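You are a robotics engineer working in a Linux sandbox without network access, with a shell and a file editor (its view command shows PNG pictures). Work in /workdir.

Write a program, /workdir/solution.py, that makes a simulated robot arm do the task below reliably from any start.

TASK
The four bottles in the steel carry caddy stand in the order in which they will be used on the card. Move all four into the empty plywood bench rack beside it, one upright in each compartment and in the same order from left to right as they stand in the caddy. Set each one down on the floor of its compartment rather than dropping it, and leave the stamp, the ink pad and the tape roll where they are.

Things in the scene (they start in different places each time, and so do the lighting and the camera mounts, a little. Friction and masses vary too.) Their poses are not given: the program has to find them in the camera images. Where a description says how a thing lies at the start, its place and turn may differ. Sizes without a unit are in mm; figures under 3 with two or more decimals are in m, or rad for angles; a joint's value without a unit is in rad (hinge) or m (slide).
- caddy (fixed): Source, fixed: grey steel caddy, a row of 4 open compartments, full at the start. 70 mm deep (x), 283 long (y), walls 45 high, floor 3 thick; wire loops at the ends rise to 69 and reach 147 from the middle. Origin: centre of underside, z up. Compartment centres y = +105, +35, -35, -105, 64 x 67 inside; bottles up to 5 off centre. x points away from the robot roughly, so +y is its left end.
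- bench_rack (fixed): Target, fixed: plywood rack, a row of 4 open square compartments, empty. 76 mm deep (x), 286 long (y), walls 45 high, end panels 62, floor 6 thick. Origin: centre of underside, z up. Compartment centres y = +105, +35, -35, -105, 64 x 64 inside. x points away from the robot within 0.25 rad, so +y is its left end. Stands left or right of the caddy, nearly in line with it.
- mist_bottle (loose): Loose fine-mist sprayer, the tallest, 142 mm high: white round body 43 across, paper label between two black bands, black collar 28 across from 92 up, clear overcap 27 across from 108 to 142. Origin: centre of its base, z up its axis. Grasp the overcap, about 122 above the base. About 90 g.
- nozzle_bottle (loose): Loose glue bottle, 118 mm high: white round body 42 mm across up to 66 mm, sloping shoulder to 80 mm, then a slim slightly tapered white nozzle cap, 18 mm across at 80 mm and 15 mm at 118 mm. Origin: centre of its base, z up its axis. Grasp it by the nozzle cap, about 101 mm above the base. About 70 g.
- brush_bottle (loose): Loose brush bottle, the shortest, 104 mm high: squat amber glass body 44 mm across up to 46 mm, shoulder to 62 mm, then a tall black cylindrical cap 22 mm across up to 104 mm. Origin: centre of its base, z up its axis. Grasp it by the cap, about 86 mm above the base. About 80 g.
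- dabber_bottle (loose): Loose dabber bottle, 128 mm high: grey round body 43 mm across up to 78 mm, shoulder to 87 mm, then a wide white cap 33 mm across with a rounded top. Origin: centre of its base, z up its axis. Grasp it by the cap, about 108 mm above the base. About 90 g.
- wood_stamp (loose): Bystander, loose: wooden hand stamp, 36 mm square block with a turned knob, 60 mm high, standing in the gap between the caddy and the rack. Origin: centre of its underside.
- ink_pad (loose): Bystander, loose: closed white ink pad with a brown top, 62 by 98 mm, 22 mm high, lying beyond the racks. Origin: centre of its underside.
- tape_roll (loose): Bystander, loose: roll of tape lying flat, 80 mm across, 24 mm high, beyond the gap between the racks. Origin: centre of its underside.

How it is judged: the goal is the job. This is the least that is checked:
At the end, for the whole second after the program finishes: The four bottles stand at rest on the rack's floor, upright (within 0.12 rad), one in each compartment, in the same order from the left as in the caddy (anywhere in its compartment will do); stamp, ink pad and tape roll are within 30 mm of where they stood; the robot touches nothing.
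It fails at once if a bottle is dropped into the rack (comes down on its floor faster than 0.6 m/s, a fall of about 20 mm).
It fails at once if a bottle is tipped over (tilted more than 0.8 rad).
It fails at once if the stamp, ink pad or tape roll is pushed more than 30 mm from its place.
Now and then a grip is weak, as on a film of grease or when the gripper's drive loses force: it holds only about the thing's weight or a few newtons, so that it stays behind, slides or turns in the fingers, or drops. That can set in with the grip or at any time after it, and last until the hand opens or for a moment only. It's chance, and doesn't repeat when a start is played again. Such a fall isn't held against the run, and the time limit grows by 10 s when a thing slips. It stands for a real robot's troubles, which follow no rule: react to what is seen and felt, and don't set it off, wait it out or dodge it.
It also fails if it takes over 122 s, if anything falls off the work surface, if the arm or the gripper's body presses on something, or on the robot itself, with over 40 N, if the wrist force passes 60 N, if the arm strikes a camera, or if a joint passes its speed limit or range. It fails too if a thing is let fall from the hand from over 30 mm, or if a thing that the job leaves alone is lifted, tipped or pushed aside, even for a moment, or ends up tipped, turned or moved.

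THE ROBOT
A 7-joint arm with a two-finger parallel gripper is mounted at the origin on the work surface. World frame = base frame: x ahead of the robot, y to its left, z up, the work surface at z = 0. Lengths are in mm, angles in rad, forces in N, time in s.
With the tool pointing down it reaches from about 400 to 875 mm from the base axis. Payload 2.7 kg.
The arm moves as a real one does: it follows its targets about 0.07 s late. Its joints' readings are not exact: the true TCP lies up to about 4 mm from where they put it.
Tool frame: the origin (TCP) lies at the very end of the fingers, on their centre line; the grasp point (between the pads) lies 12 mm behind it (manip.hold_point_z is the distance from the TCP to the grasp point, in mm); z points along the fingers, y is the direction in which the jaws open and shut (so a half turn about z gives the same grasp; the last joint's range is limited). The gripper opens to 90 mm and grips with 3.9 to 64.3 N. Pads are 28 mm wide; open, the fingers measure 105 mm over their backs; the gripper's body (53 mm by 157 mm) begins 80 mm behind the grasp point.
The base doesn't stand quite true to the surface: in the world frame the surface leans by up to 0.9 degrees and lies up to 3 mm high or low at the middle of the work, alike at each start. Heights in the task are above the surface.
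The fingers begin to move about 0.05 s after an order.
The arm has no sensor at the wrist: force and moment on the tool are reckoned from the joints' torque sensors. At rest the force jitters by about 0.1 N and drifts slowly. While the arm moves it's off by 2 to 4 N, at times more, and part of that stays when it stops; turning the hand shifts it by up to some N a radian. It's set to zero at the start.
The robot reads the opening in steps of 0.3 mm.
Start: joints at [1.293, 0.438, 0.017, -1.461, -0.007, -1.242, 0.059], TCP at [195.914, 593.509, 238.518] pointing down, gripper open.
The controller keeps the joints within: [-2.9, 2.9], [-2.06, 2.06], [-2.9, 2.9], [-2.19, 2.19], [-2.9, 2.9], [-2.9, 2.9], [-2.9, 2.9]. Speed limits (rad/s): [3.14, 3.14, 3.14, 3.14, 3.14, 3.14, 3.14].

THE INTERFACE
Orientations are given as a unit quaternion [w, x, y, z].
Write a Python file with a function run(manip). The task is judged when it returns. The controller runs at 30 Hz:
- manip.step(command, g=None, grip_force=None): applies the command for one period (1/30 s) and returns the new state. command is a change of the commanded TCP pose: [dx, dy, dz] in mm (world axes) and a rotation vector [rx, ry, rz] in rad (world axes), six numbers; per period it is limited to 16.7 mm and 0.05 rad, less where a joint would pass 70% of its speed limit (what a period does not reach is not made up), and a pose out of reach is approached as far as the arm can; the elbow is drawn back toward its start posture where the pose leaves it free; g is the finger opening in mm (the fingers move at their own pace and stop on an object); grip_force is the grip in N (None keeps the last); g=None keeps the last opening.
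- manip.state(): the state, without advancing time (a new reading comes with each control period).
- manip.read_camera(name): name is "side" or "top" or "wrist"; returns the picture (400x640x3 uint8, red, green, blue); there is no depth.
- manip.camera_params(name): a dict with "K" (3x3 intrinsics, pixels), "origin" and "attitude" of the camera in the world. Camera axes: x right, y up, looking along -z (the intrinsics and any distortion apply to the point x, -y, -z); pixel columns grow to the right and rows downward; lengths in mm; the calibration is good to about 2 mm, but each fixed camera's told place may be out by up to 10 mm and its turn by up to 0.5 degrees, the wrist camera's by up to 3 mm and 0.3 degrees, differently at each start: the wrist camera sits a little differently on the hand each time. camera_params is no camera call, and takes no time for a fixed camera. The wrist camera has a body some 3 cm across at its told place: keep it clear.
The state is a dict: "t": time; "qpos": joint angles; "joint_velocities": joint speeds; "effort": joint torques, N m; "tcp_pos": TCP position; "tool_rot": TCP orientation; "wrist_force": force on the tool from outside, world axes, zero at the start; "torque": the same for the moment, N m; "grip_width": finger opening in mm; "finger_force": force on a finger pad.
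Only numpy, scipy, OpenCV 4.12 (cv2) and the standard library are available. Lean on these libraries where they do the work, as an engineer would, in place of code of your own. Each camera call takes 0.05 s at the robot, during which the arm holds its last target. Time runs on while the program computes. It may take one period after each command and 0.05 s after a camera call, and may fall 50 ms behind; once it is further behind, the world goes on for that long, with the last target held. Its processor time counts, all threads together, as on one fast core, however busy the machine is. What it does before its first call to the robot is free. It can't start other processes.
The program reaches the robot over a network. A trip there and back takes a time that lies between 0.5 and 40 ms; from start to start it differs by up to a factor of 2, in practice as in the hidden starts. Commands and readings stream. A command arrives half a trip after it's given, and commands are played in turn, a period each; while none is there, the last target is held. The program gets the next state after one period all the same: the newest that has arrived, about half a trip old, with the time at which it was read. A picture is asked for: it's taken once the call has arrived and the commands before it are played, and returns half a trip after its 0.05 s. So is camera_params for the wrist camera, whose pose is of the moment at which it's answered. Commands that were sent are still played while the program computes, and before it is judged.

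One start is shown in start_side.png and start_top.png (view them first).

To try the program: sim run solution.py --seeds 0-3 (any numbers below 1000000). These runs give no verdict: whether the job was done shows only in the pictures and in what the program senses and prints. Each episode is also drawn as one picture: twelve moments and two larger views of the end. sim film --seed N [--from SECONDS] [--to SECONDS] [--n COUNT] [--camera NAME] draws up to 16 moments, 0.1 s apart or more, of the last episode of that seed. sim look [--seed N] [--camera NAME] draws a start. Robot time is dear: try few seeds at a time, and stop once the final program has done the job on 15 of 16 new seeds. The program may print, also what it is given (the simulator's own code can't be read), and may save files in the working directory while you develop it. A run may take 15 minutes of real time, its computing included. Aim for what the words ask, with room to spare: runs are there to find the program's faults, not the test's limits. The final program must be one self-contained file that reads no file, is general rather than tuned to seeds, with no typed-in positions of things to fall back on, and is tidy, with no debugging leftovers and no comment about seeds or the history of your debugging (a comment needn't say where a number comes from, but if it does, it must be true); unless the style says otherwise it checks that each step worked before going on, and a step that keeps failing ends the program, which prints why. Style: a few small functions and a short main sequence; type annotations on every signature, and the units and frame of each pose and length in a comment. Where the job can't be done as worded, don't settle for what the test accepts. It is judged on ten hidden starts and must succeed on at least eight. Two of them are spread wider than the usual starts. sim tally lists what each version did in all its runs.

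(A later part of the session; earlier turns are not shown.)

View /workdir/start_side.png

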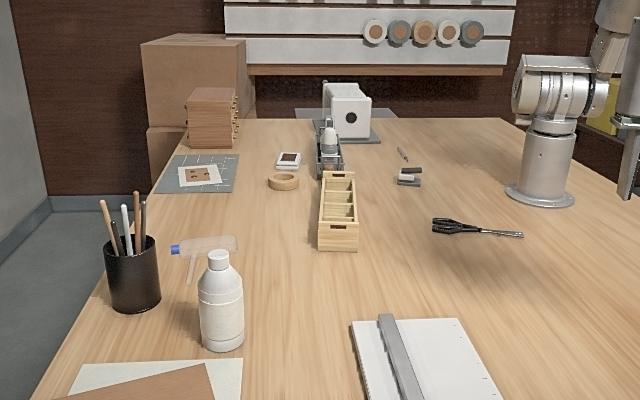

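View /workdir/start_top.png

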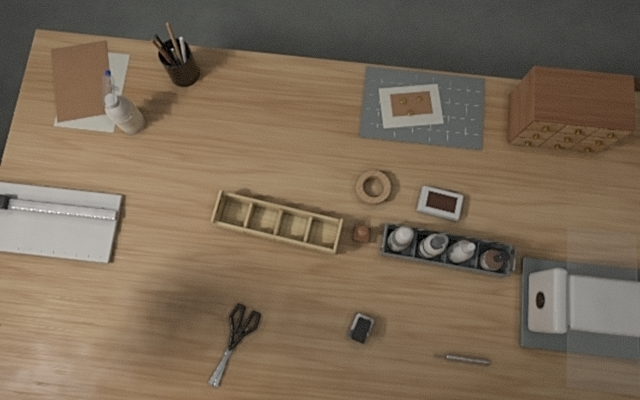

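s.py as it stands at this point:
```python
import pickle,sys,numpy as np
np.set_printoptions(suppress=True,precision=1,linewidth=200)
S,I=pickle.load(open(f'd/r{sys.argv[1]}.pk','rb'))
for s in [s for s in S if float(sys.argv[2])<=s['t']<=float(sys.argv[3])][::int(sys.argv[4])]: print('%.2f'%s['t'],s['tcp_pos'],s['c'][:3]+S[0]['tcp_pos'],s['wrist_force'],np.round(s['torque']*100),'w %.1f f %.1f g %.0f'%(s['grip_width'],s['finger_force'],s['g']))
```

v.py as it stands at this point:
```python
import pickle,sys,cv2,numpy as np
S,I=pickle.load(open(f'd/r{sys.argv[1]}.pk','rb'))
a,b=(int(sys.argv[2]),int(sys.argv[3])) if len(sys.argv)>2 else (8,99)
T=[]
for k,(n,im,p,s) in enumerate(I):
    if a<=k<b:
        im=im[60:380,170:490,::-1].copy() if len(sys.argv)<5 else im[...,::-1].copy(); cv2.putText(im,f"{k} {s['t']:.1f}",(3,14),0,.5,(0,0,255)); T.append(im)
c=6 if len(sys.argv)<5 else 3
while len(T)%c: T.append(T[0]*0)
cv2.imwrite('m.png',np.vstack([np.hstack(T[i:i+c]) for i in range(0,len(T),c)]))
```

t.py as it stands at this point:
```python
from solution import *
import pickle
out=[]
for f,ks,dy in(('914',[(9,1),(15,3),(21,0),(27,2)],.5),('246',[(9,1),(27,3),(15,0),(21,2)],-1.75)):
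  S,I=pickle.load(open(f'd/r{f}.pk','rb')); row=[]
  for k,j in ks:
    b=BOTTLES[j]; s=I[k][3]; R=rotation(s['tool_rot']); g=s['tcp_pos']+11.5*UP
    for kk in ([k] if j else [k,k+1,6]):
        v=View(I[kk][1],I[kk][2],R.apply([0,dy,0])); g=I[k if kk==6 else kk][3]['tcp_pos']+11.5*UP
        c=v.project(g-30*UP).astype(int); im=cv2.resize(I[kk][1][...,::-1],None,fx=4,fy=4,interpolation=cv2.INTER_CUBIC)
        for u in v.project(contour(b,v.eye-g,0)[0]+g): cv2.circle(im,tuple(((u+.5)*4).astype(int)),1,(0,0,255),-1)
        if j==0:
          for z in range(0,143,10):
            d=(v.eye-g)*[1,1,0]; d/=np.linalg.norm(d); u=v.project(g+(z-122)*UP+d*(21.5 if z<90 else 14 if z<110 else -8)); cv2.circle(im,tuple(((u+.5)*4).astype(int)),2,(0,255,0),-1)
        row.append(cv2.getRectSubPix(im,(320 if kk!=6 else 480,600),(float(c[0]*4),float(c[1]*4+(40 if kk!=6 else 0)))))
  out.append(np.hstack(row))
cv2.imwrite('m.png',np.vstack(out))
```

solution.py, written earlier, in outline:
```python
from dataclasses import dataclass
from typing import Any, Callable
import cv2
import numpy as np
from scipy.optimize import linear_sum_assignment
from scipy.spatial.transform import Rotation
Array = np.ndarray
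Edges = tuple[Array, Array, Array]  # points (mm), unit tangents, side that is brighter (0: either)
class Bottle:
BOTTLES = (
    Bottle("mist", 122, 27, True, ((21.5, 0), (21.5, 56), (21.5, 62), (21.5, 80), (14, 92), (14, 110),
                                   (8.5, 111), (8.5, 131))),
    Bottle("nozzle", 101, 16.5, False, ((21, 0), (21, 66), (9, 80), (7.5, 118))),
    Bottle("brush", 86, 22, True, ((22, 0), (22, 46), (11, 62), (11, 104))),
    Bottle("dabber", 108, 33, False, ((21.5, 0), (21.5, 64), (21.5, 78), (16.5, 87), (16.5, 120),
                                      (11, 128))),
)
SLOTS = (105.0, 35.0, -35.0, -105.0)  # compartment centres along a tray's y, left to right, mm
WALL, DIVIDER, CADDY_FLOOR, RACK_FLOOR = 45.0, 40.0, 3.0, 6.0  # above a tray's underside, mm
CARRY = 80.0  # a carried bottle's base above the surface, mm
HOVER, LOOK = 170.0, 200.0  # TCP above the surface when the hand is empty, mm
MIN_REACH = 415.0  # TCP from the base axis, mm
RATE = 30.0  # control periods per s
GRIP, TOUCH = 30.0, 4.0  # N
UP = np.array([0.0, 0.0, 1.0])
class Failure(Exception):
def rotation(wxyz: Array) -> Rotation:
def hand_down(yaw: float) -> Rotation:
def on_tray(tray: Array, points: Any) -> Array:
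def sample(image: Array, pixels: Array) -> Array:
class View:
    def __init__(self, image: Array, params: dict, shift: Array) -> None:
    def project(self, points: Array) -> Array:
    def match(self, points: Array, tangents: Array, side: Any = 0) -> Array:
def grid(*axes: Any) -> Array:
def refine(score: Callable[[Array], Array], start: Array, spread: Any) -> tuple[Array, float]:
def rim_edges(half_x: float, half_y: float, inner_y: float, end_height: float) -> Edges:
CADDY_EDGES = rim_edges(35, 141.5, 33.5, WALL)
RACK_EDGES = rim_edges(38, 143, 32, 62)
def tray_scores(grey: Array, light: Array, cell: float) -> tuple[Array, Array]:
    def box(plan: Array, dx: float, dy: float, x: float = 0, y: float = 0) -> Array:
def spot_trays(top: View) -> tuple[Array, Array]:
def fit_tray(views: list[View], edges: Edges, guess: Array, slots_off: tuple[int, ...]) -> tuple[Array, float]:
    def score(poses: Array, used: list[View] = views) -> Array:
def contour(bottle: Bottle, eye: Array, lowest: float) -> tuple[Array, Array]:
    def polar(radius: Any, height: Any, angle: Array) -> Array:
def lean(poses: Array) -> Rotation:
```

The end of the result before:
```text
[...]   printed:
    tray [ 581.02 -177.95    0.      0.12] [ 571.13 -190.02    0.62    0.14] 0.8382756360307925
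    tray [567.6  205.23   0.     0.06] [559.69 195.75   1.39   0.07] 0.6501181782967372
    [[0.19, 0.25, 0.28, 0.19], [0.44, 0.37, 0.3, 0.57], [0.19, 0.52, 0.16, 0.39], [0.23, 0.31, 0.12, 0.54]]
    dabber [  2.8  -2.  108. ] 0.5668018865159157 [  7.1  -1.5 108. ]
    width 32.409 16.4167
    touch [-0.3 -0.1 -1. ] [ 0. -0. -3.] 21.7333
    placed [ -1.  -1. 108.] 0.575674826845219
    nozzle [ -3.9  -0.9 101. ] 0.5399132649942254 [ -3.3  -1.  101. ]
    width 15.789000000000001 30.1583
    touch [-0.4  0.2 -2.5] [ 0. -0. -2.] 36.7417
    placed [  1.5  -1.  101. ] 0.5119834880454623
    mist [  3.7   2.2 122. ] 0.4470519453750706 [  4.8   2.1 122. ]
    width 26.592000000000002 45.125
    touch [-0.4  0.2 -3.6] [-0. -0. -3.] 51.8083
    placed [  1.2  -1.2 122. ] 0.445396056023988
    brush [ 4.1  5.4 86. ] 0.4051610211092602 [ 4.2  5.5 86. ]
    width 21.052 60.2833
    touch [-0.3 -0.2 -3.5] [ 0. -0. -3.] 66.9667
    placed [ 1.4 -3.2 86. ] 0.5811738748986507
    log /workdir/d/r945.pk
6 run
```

```bash
cd /workdir; python3 s.py 968 39.2 44.5 2; python3 v.py 945 5 8 f; cp m.png m1.png; python3 v.py 968 20 26 f; sim film --seed 8 --from 39.6 --to 43 --n 12 --camera wrist
```

View /workdir/m.png

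View /workdir/m1.png

```text
39.20 [ 512.6 -291.   112. ] [ 512.4 -291.3  112. ] [-1.1  4.5  1.1] [  5.   9. -27.] w 28.3 f 0.0 g 0
39.27 [ 512.7 -291.   112. ] [ 512.4 -291.3  112. ] [-1.5  4.8  3.3] [ 16.  17. -27.] w 26.3 f 30.0 g 0
39.33 [ 512.8 -291.1  112. ] [ 512.4 -291.3  112. ] [-2.   5.3  5.8] [ 27.  26. -27.] w 26.3 f 30.0 g 0
39.40 [ 512.8 -291.1  111.8] [ 512.4 -291.3  112. ] [-0.9  4.4  1.4] [  7.   7. -27.] w 26.6 f 16.8 g 0
39.47 [ 512.3 -290.9  111.4] [ 512.4 -291.3  112. ] [-0.8  3.9  0.8] [ -1.   7. -28.] w 26.9 f 3.0 g 0
39.53 [ 512.  -290.7  111.1] [ 512.4 -291.3  112. ] [-0.9  3.9  1. ] [ -1.   5. -26.] w 26.9 f 2.5 g 0
39.60 [ 511.9 -290.7  110.9] [ 512.4 -291.3  112. ] [-0.8  3.9  1. ] [ -2.   5. -27.] w 26.9 f 2.5 g 0
39.76 [ 512.1 -290.8  111.1] [ 512.4 -291.3  114.5] [-1.2  3.8  0.1] [ -0.   7. -25.] w 26.9 f 2.5 g 0
39.83 [ 512.6 -290.8  112.5] [ 512.4 -291.3  121.2] [-1.4  4.4 -1.1] [  4.  -3. -23.] w 26.9 f 2.5 g 0
39.89 [ 510.7 -290.1  116.6] [ 512.4 -291.3  130.9] [-0.9  4.  -2.9] [-13. -10. -28.] w 26.9 f 2.5 g 0
39.96 [ 509.1 -289.2  125. ] [ 512.4 -291.3  142.6] [-1.1  3.9 -2.7] [ -8.  -7. -24.] w 26.9 f 2.5 g 0
40.02 [ 509.8 -289.6  137. ] [ 512.4 -291.3  155.2] [-0.2  3.5 -2.1] [ -5. -11. -25.] w 26.9 f 2.5 g 0
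40.09 [ 510.5 -289.9  150.1] [ 512.4 -291.3  167.4] [-0.3  3.1 -1.7] [ -9. -13. -22.] w 17.7 f 0.0 g 0
40.16 [ 510.9 -290.1  163. ] [ 512.4 -291.3  178.3] [-0.5  3.  -1.1] [ -6.  -9. -20.] w 5.0 f 0.0 g 0
40.23 [ 511.2 -290.3  174.7] [ 512.4 -291.3  186.7] [-0.5  3.2 -1. ] [ -7.  -9. -22.] w 1.1 f 0.0 g 0
40.29 [ 511.5 -290.4  184.2] [ 512.4 -291.3  191.4] [-0.5  3.4 -1.4] [ -8. -12. -23.] w 0.6 f 0.0 g 0
40.36 [ 512.  -290.7  190.7] [ 512.4 -291.3  192. ] [-0.6  3.5 -0.5] [ -6. -10. -23.] w 0.6 f 0.0 g 0
40.42 [ 512.4 -290.9  193.1] [ 512.4 -291.3  192. ] [-0.9  3.6 -1.2] [ -9. -14. -22.] w 0.6 f 0.0 g 0
40.58 [ 512.2 -290.7  193.1] [ 512.4 -290.   192. ] [-0.8  3.6 -1.6] [ -7. -11. -24.] w 0.6 f 0.0 g 0
40.64 [ 512.3 -290.5  193.1] [ 512.4 -286.   192.1] [-0.9  3.5 -1.5] [ -6.  -9. -23.] w 0.6 f 0.0 g 0
40.71 [ 512.8 -289.8  193.8] [ 512.4 -279.7  192.2] [-0.8  2.6 -1.7] [-17. -16. -20.] w 0.6 f 0.0 g 0
40.77 [ 512.6 -285.4  194.5] [ 512.4 -271.2  192.3] [-0.3  1.5 -0.8] [-13. -10. -17.] w 0.6 f 0.0 g 0
40.84 [ 511.9 -276.8  194.4] [ 512.3 -260.6  192.5] [-1.2  1.6 -0.1] [ -5.   1. -12.] w 0.6 f 0.0 g 0
40.91 [ 511.9 -265.8  194.1] [ 512.3 -248.3  192.7] [-0.7  1.8  0.1] [ -3.   3. -13.] w 0.6 f 0.0 g 0
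40.98 [ 511.9 -252.9  194. ] [ 512.2 -234.3  192.9] [-0.   1.7 -0.8] [ -5.  -5. -15.] w 0.6 f 0.0 g 0
41.04 [ 511.9 -238.8  194.3] [ 512.1 -219.   193.2] [-1.5  2.3  0. ] [ -1.   2. -12.] w 0.6 f 0.0 g 0
41.11 [ 512.  -223.6  194.7] [ 512.  -202.4  193.4] [-1.5  2.5 -0.3] [ -3.  -1. -15.] w 0.6 f 0.0 g 0
41.17 [ 512.  -207.3  195. ] [ 512.  -184.7  193.7] [-1.1  2.4  0.4] [  0.   5. -14.] w 0.6 f 0.0 g 0
41.24 [ 511.9 -189.9  195.3] [ 511.9 -166.3  194. ] [-1.2  2.7 -1. ] [ -6.  -5. -16.] w 0.6 f 0.0 g 0
41.31 [ 511.9 -171.6  195.7] [ 511.8 -147.2  194.3] [-0.2  2.5 -1.8] [ -9. -12. -19.] w 0.6 f 0.0 g 0
41.38 [ 511.8 -152.7  196. ] [ 511.7 -127.7  194.6] [-1.2  2.  -1.4] [ -9. -10. -10.] w 0.6 f 0.0 g 0
41.44 [ 511.7 -133.2  196.4] [ 511.6 -107.9  195. ] [-1.4  1.6 -0.9] [-5. -7. -5.] w 0.6 f 0.0 g 0
41.51 [ 511.6 -113.5  196.7] [511.5 -88.1 195.3] [-0.8  2.5 -1.1] [ -6.  -7. -15.] w 0.6 f 0.0 g 0
41.58 [511.5 -93.6 197.1] [511.5 -68.4 195.6] [-1.3  2.4 -0.7] [ -3.  -6. -11.] w 0.6 f 0.0 g 0
41.64 [511.4 -73.9 197.4] [511.4 -49.1 195.9] [-1.7  3.  -0.7] [ -3.  -5. -13.] w 0.6 f 0.0 g 0
41.71 [511.3 -54.4 197.7] [511.3 -30.3 196.2] [-1.4  2.7 -0.3] [ -1.  -2. -12.] w 0.6 f 0.0 g 0
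41.77 [511.2 -35.4 198. ] [511.2 -12.3 196.5] [-1.2  3.5  0.1] [  2.   2. -20.] w 0.6 f 0.0 g 0
41.84 [511.1 -17.1 198.3] [511.1   4.9 196.8] [-0.5  2.9 -0.8] [ -4.  -6. -17.] w 0.6 f 0.0 g 0
41.91 [511.1   0.4 198.6] [511.1  20.9 197. ] [-1.3  2.4 -1.2] [ -3.  -7. -10.] w 0.6 f 0.0 g 0
41.98 [511.2  16.8 198.9] [511.   35.5 197.3] [-0.9  2.1 -0. ] [ 2. -2. -7.] w 0.6 f 0.0 g 0
42.04 [511.   32.  198.9] [510.9  48.7 197.5] [-0.1  2.9 -0.4] [  2.  -2. -15.] w 0.6 f 0.0 g 0
42.11 [510.4  45.6 198.8] [510.9  60.2 197.6] [-1.   2.5  0.4] [ 6.  3. -9.] w 0.6 f 0.0 g 0
42.17 [509.5  57.5 198.8] [510.8  69.7 197.8] [-0.7  2.5 -0. ] [  3.   0. -11.] w 0.6 f 0.0 g 0
42.24 [508.6  67.5 198.8] [510.8  77.2 197.9] [-1.3  2.8  0.1] [  4.   3. -12.] w 0.6 f 0.0 g 0
42.31 [508.6  75.6 199.5] [510.8  82.4 198. ] [-1.2  2.4 -0.7] [ 1. -2. -8.] w 0.6 f 0.0 g 0
42.38 [509.6  81.6 200.8] [510.8  85.1 198. ] [-2.   1.5 -0.3] [-0. -2. -1.] w 0.6 f 0.0 g 0
42.44 [510.2  85.5 201.2] [510.8  85.4 197.5] [-1.2  2.  -0.2] [ 2. -2. -7.] w 0.6 f 0.0 g 0
42.51 [510.5  87.7 200.5] [510.8  85.4 193.5] [-0.6  1.6  0.3] [-0. -3. -6.] w 0.6 f 0.0 g 0
42.58 [510.4  88.9 198.1] [510.8  85.4 187.3] [-1.8  2.   0.5] [  2.  13. -11.] w 0.6 f 0.0 g 0
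42.64 [513.4  89.7 193.7] [510.8  85.4 180.6] [-0.5  3.1  1.4] [  7.   1. -15.] w 0.6 f 0.0 g 0
42.71 [513.8  88.6 186.6] [510.8  85.4 175.2] [0.3 3.9 1.6] [  8.   8. -28.] w 0.6 f 0.0 g 0
42.77 [512.5  87.1 179.3] [510.8  85.4 173.1] [-0.3  4.4  0.9] [  7.  12. -32.] w 0.6 f 0.0 g 0
42.84 [511.3  85.9 174.7] [510.8  85.4 173.1] [-1.   4.7  0.8] [  8.  14. -32.] w 0.6 f 0.0 g 0
42.91 [511.1  85.2 173.6] [510.8  85.4 173.1] [-0.6  4.7  1.1] [  6.  11. -33.] w 0.6 f 0.0 g 0
42.98 [511.1  85.2 173.6] [510.8  85.4 173.1] [-0.4  4.7  1. ] [  6.   8. -31.] w 0.6 f 0.0 g 0
43.04 [510.9  85.4 173.6] [510.8  85.4 173.1] [-0.4  4.6  1.1] [  5.   8. -32.] w 0.6 f 0.0 g 0
picture: /workdir/pics/part_0_8.png
```

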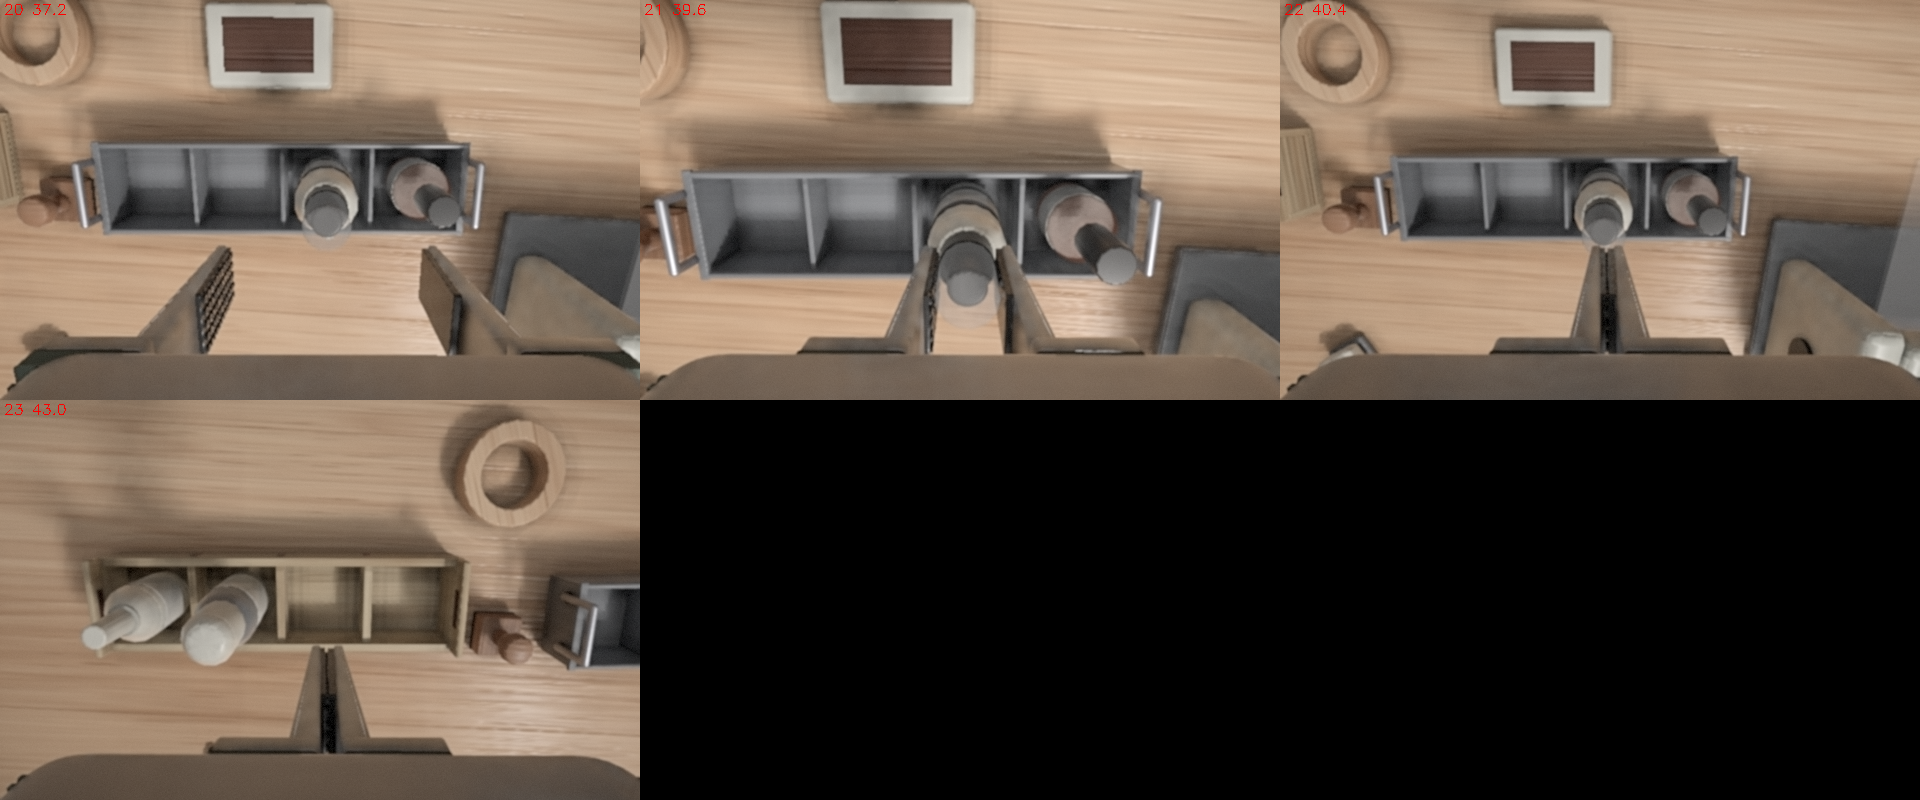

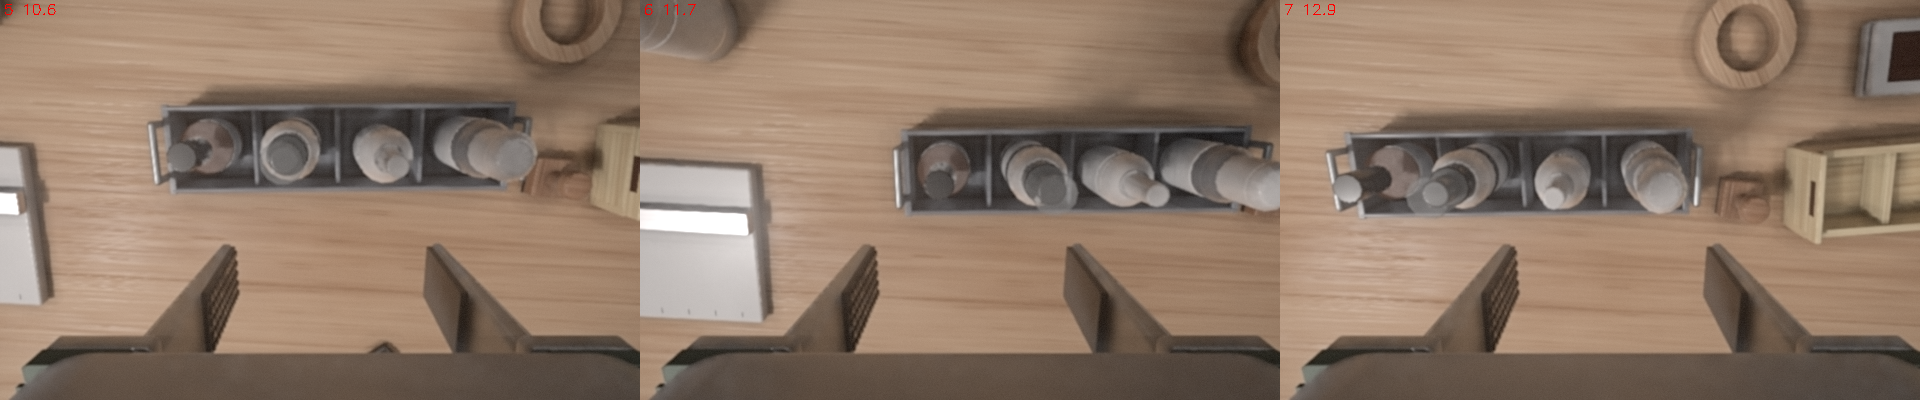

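```bash
cd /workdir; python3 s.py 945 32 35.6 3 | cut -c1-60; cat > t.py <<'E'
from solution import *
import pickle,glob
L={'914':'1302','246':'3201','676':'0231','841':'1203','138':'2130','897':'0312','968':'1302','945':'2013'}
C={j:[] for j in range(4)}
for f,o in L.items():
  S,I=pickle.load(open(f'd/r{f}.pk','rb'))
  ff=np.array([(s['finger_force'],s['g'],s['t']) for s in S]); on=np.convolve(ff[:,1]==0,np.ones(16))[:len(ff)]==16
  print(f,'min force',ff[on,0].min().round(1))
  V=[View(i[1],i[2],np.zeros(3)) for i in I]
  cad,_=spot_trays(V[0]); cad,_=fit_tray(V[5:8],CADDY_EDGES,cad,(0,))
  for y,j in zip(SLOTS,map(int,o)):
    b=BOTTLES[j]; base=on_tray(cad,[0,y,3]); vs=sorted(V[5:8],key=lambda v:np.linalg.norm(v.eye-base))[:2]
    p,s=fit_standing(vs,b,base)
    for v in vs:
        d=(v.eye-p[:3])*[1,1,0]; a=np.arctan2(d[1],d[0])+np.linspace(-1,1,5)
        zs=(84,70,52,81)[j]; r=np.interp(zs,*np.array(b.profile).T[::-1])
        sh=p[:3]+np.c_[r*np.cos(a),r*np.sin(a),0*a+zs-b.grasp]; cap=p[:3]+np.linspace(-4,8,5)[:,None]*UP
        c,h=[sample(v.image,v.project(q[None])).mean((0,1)) for q in (cap,sh)]
        C[j].append((np.log(c.mean()/h.mean()),c.mean()/np.median(v.image[:240]),np.log(h[0]/h[2]),np.log(c[0]/c[2])))
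for j in C: print(BOTTLES[j].name,'\n',np.sort(np.array(C[j]),0).T.round(2).tolist())
E
python3 t.py
```

```text
32.02 [563.6  -6.2 176. ] [566.1 -33.1 173.6] [-0.6  0.5 -2.
32.12 [564.  -36.  177.2] [567.5 -62.8 173.8] [-1.4 -0.1 -2.
32.23 [566.4 -65.8 178.4] [568.9 -91.9 174. ] [-1.6  0.6 -2.
32.33 [567.8 -94.7 178.8] [ 570.1 -119.7  174.1] [-1.6  0.1 
32.42 [ 569.  -122.3  179. ] [ 571.3 -145.6  174.3] [-1.8 -0
32.52 [ 570.2 -148.   179.1] [ 572.4 -169.   174.4] [-1.8  0
32.62 [ 571.1 -171.3  179.3] [ 573.3 -189.1  174.5] [-2.4 -0
32.73 [ 571.6 -191.9  179.6] [ 574.1 -205.4  174.6] [-2.  -0
32.83 [ 572.  -208.9  179.5] [ 574.6 -217.3  174.7] [-1.4 -1
32.92 [ 572.4 -221.6  178.6] [ 575.  -224.   174.7] [-1.2 -1
33.02 [ 573.5 -226.4  177.2] [ 575.  -225.4  174.2] [-1.4 -1
33.12 [ 574.4 -225.5  175.4] [ 575.  -225.4  167.2] [-1.5 -2
33.23 [ 577.7 -224.9  170.1] [ 575.  -225.4  157.3] [-0.4 -3
33.33 [ 577.2 -224.7  159.2] [ 575.  -225.4  150.3] [-0.8 -2
33.42 [ 575.3 -224.3  151.1] [ 575.  -225.4  149.7] [-1.4 -2
33.52 [ 575.2 -224.6  150. ] [ 575.  -225.4  149.7] [-1.2 -2
33.62 [ 575.5 -224.9  149.9] [ 575.  -225.4  149.7] [-1.3 -1
33.73 [ 575.5 -225.   149.7] [ 575.6 -225.2  150.8] [-1.3 -1
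33.83 [ 575.4 -224.6  149.2] [ 575.7 -225.1  150.9] [-1.4 -2
33.92 [ 575.4 -224.6  148.9] [ 575.7 -225.1  150.9] [-1.5 -1
34.02 [ 575.3 -224.6  149. ] [ 576.1 -225.2  152.1] [-1.6 -2
34.12 [ 575.8 -224.6  151. ] [ 576.5 -225.2  153.2] [-1.6 -2
34.23 [ 576.3 -224.8  153.1] [ 576.5 -225.2  153.2] [-1.8 -2
34.33 [ 576.5 -224.8  153.8] [ 576.4 -225.2  152.8] [-1.7 -2
34.42 [ 576.7 -224.8  153.8] [ 576.1 -225.1  150.7] [-1.5 -2
34.52 [ 576.8 -224.8  153.7] [ 576.1 -225.1  150.7] [-1.6 -1
34.62 [ 576.9 -224.9  153.7] [ 576.1 -225.1  150.7] [-1.7 -1
34.73 [ 577.  -224.9  153.6] [ 575.5 -224.9  148.5] [-1.6 -1
34.83 [ 576.5 -224.8  152.8] [ 575.3 -224.9  148.1] [-1.1 -1
34.92 [ 576.  -224.6  151.4] [ 575.3 -224.9  148.1] [-0.5 -2
35.11 [ 575.8 -224.5  149.9] [ 575.3 -224.9  146.5] [-0.4 -2
35.21 [ 575.8 -224.6  147.4] [ 575.3 -224.9  139.2] [-1.  -2
35.31 [ 575.8 -224.6  139.3] [ 575.3 -224.9  128.5] [-1.3 -1
35.41 [ 575.4 -224.4  127.7] [ 575.3 -224.9  117.4] [-2.1 -1
35.51 [ 575.  -224.3  116.2] [ 575.3 -224.9  108.7] [-1.7 -1
914 min force 29.9
246 min force 29.9
676 min force 29.9
841 min force 6.8
138 min force 29.9
897 min force 29.9
968 min force 0.0
945 min force 29.8
mist 
 [[-0.5699999928474426, -0.5199999809265137, -0.47999998927116394, -0.38999998569488525, -0.33000001311302185, -0.25999999046325684, -0.23999999463558197, -0.23999999463558197, -0.2199999988079071, -0.12999999523162842, -0.11999999731779099, -0.11999999731779099, -0.09000000357627869, -0.07000000029802322, -0.05999999865889549, -0.05999999865889549], [0.699999988079071, 0.7099999785423279, 0.7400000095367432, 0.7900000214576721, 0.800000011920929, 0.8399999737739563, 0.8399999737739563, 0.8500000238418579, 0.8500000238418579, 0.8500000238418579, 0.8600000143051147, 0.8600000143051147, 0.8899999856948853, 0.9100000262260437, 0.9100000262260437, 0.9700000286102295], [0.07000000029802322, 0.07999999821186066, 0.09000000357627869, 0.10000000149011612, 0.10000000149011612, 0.10000000149011612, 0.10000000149011612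, 0.12999999523162842, 0.12999999523162842, 0.14000000059604645, 0.14000000059604645, 0.15000000596046448, 0.15000000596046448, 0.1599999964237213, 0.1599999964237213, 0.17000000178813934], [-0.0, 0.009999999776482582, 0.009999999776482582, 0.009999999776482582, 0.019999999552965164, 0.019999999552965164, 0.029999999329447746, 0.029999999329447746, 0.029999999329447746, 0.029999999329447746, 0.029999999329447746, 0.03999999910593033, 0.05000000074505806, 0.05000000074505806, 0.05000000074505806, 0.05999999865889549]]
nozzle 
 [[-0.029999999329447746, 0.05000000074505806, 0.15000000596046448, 0.1899999976158142, 0.20000000298023224, 0.23999999463558197, 0.27000001072883606, 0.3799999952316284, 0.4000000059604645, 0.4000000059604645, 0.4000000059604645, 0.41999998688697815, 0.41999998688697815, 0.44999998807907104, 0.49000000953674316, 0.5799999833106995], [1.0800000429153442, 1.3700000047683716, 1.3899999856948853, 1.3899999856948853, 1.399999976158142, 1.4299999475479126, 1.4299999475479126, 1.4299999475479126, 1.4500000476837158, 1.4600000381469727, 1.4600000381469727, 1.4800000190734863, 1.4900000095367432, 1.5, 1.5099999904632568, 1.6100000143051147], [0.05999999865889549, 0.07999999821186066, 0.07999999821186066, 0.10000000149011612, 0.10999999940395355, 0.10999999940395355, 0.11999999731779099, 0.11999999731779099, 0.11999999731779099, 0.12999999523162842, 0.14000000059604645, 0.14000000059604645, 0.14000000059604645, 0.15000000596046448, 0.15000000596046448, 0.1599999964237213], [0.029999999329447746, 0.029999999329447746, 0.029999999329447746, 0.029999999329447746, 0.029999999329447746, 0.029999999329447746, 0.03999999910593033, 0.03999999910593033, 0.05000000074505806, 0.05000000074505806, 0.05000000074505806, 0.05000000074505806, 0.05999999865889549, 0.05999999865889549, 0.07000000029802322, 0.07999999821186066]]
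brush 
 [[-0.8799999952316284, -0.7099999785423279, -0.5799999833106995, -0.4099999964237213, -0.4099999964237213, -0.38999998569488525, -0.3700000047683716, -0.36000001430511475, -0.33000001311302185, -0.33000001311302185, -0.30000001192092896, -0.30000001192092896, -0.30000001192092896, -0.23999999463558197, -0.20000000298023224, -0.1899999976158142], [0.3199999928474426, 0.4099999964237213, 0.4399999976158142, 0.46000000834465027, 0.5099999904632568, 0.5199999809265137, 0.5400000214576721, 0.5600000023841858, 0.5799999833106995, 0.5899999737739563, 0.6000000238418579, 0.6000000238418579, 0.6000000238418579, 0.6000000238418579, 0.6399999856948853, 0.6600000262260437], [0.17000000178813934, 0.17000000178813934, 0.18000000715255737, 0.1899999976158142, 0.1899999976158142, 0.1899999976158142, 0.1899999976158142, 0.20000000298023224, 0.20000000298023224, 0.20999999344348907, 0.23000000417232513, 0.23000000417232513, 0.25, 0.25, 0.25, 0.3400000035762787], [0.019999999552965164, 0.019999999552965164, 0.029999999329447746, 0.029999999329447746, 0.03999999910593033, 0.03999999910593033, 0.03999999910593033, 0.03999999910593033, 0.03999999910593033, 0.03999999910593033, 0.05000000074505806, 0.05999999865889549, 0.07999999821186066, 0.09000000357627869, 0.10000000149011612, 0.11999999731779099]]
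dabber 
 [[0.28999999165534973, 0.3199999928474426, 0.3499999940395355, 0.46000000834465027, 0.49000000953674316, 0.5099999904632568, 0.5600000023841858, 0.5899999737739563, 0.6100000143051147, 0.6299999952316284, 0.6299999952316284, 0.6299999952316284, 0.6800000071525574, 0.6800000071525574, 0.7599999904632568, 0.8399999737739563], [0.8500000238418579, 1.0299999713897705, 1.0700000524520874, 1.1399999856948853, 1.3600000143051147, 1.3799999952316284, 1.399999976158142, 1.4199999570846558, 1.4199999570846558, 1.4500000476837158, 1.4700000286102295, 1.5199999809265137, 1.5199999809265137, 1.5499999523162842, 1.5800000429153442, 1.590000033378601], [0.05000000074505806, 0.07000000029802322, 0.09000000357627869, 0.09000000357627869, 0.10999999940395355, 0.11999999731779099, 0.11999999731779099, 0.12999999523162842, 0.14000000059604645, 0.14000000059604645, 0.15000000596046448, 0.1599999964237213, 0.17000000178813934, 0.17000000178813934, 0.18000000715255737, 0.23000000417232513], [0.029999999329447746, 0.029999999329447746, 0.029999999329447746, 0.029999999329447746, 0.029999999329447746, 0.029999999329447746, 0.03999999910593033, 0.03999999910593033, 0.05000000074505806, 0.05000000074505806, 0.05000000074505806, 0.05999999865889549, 0.05999999865889549, 0.05999999865889549, 0.07000000029802322, 0.07999999821186066]]
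```

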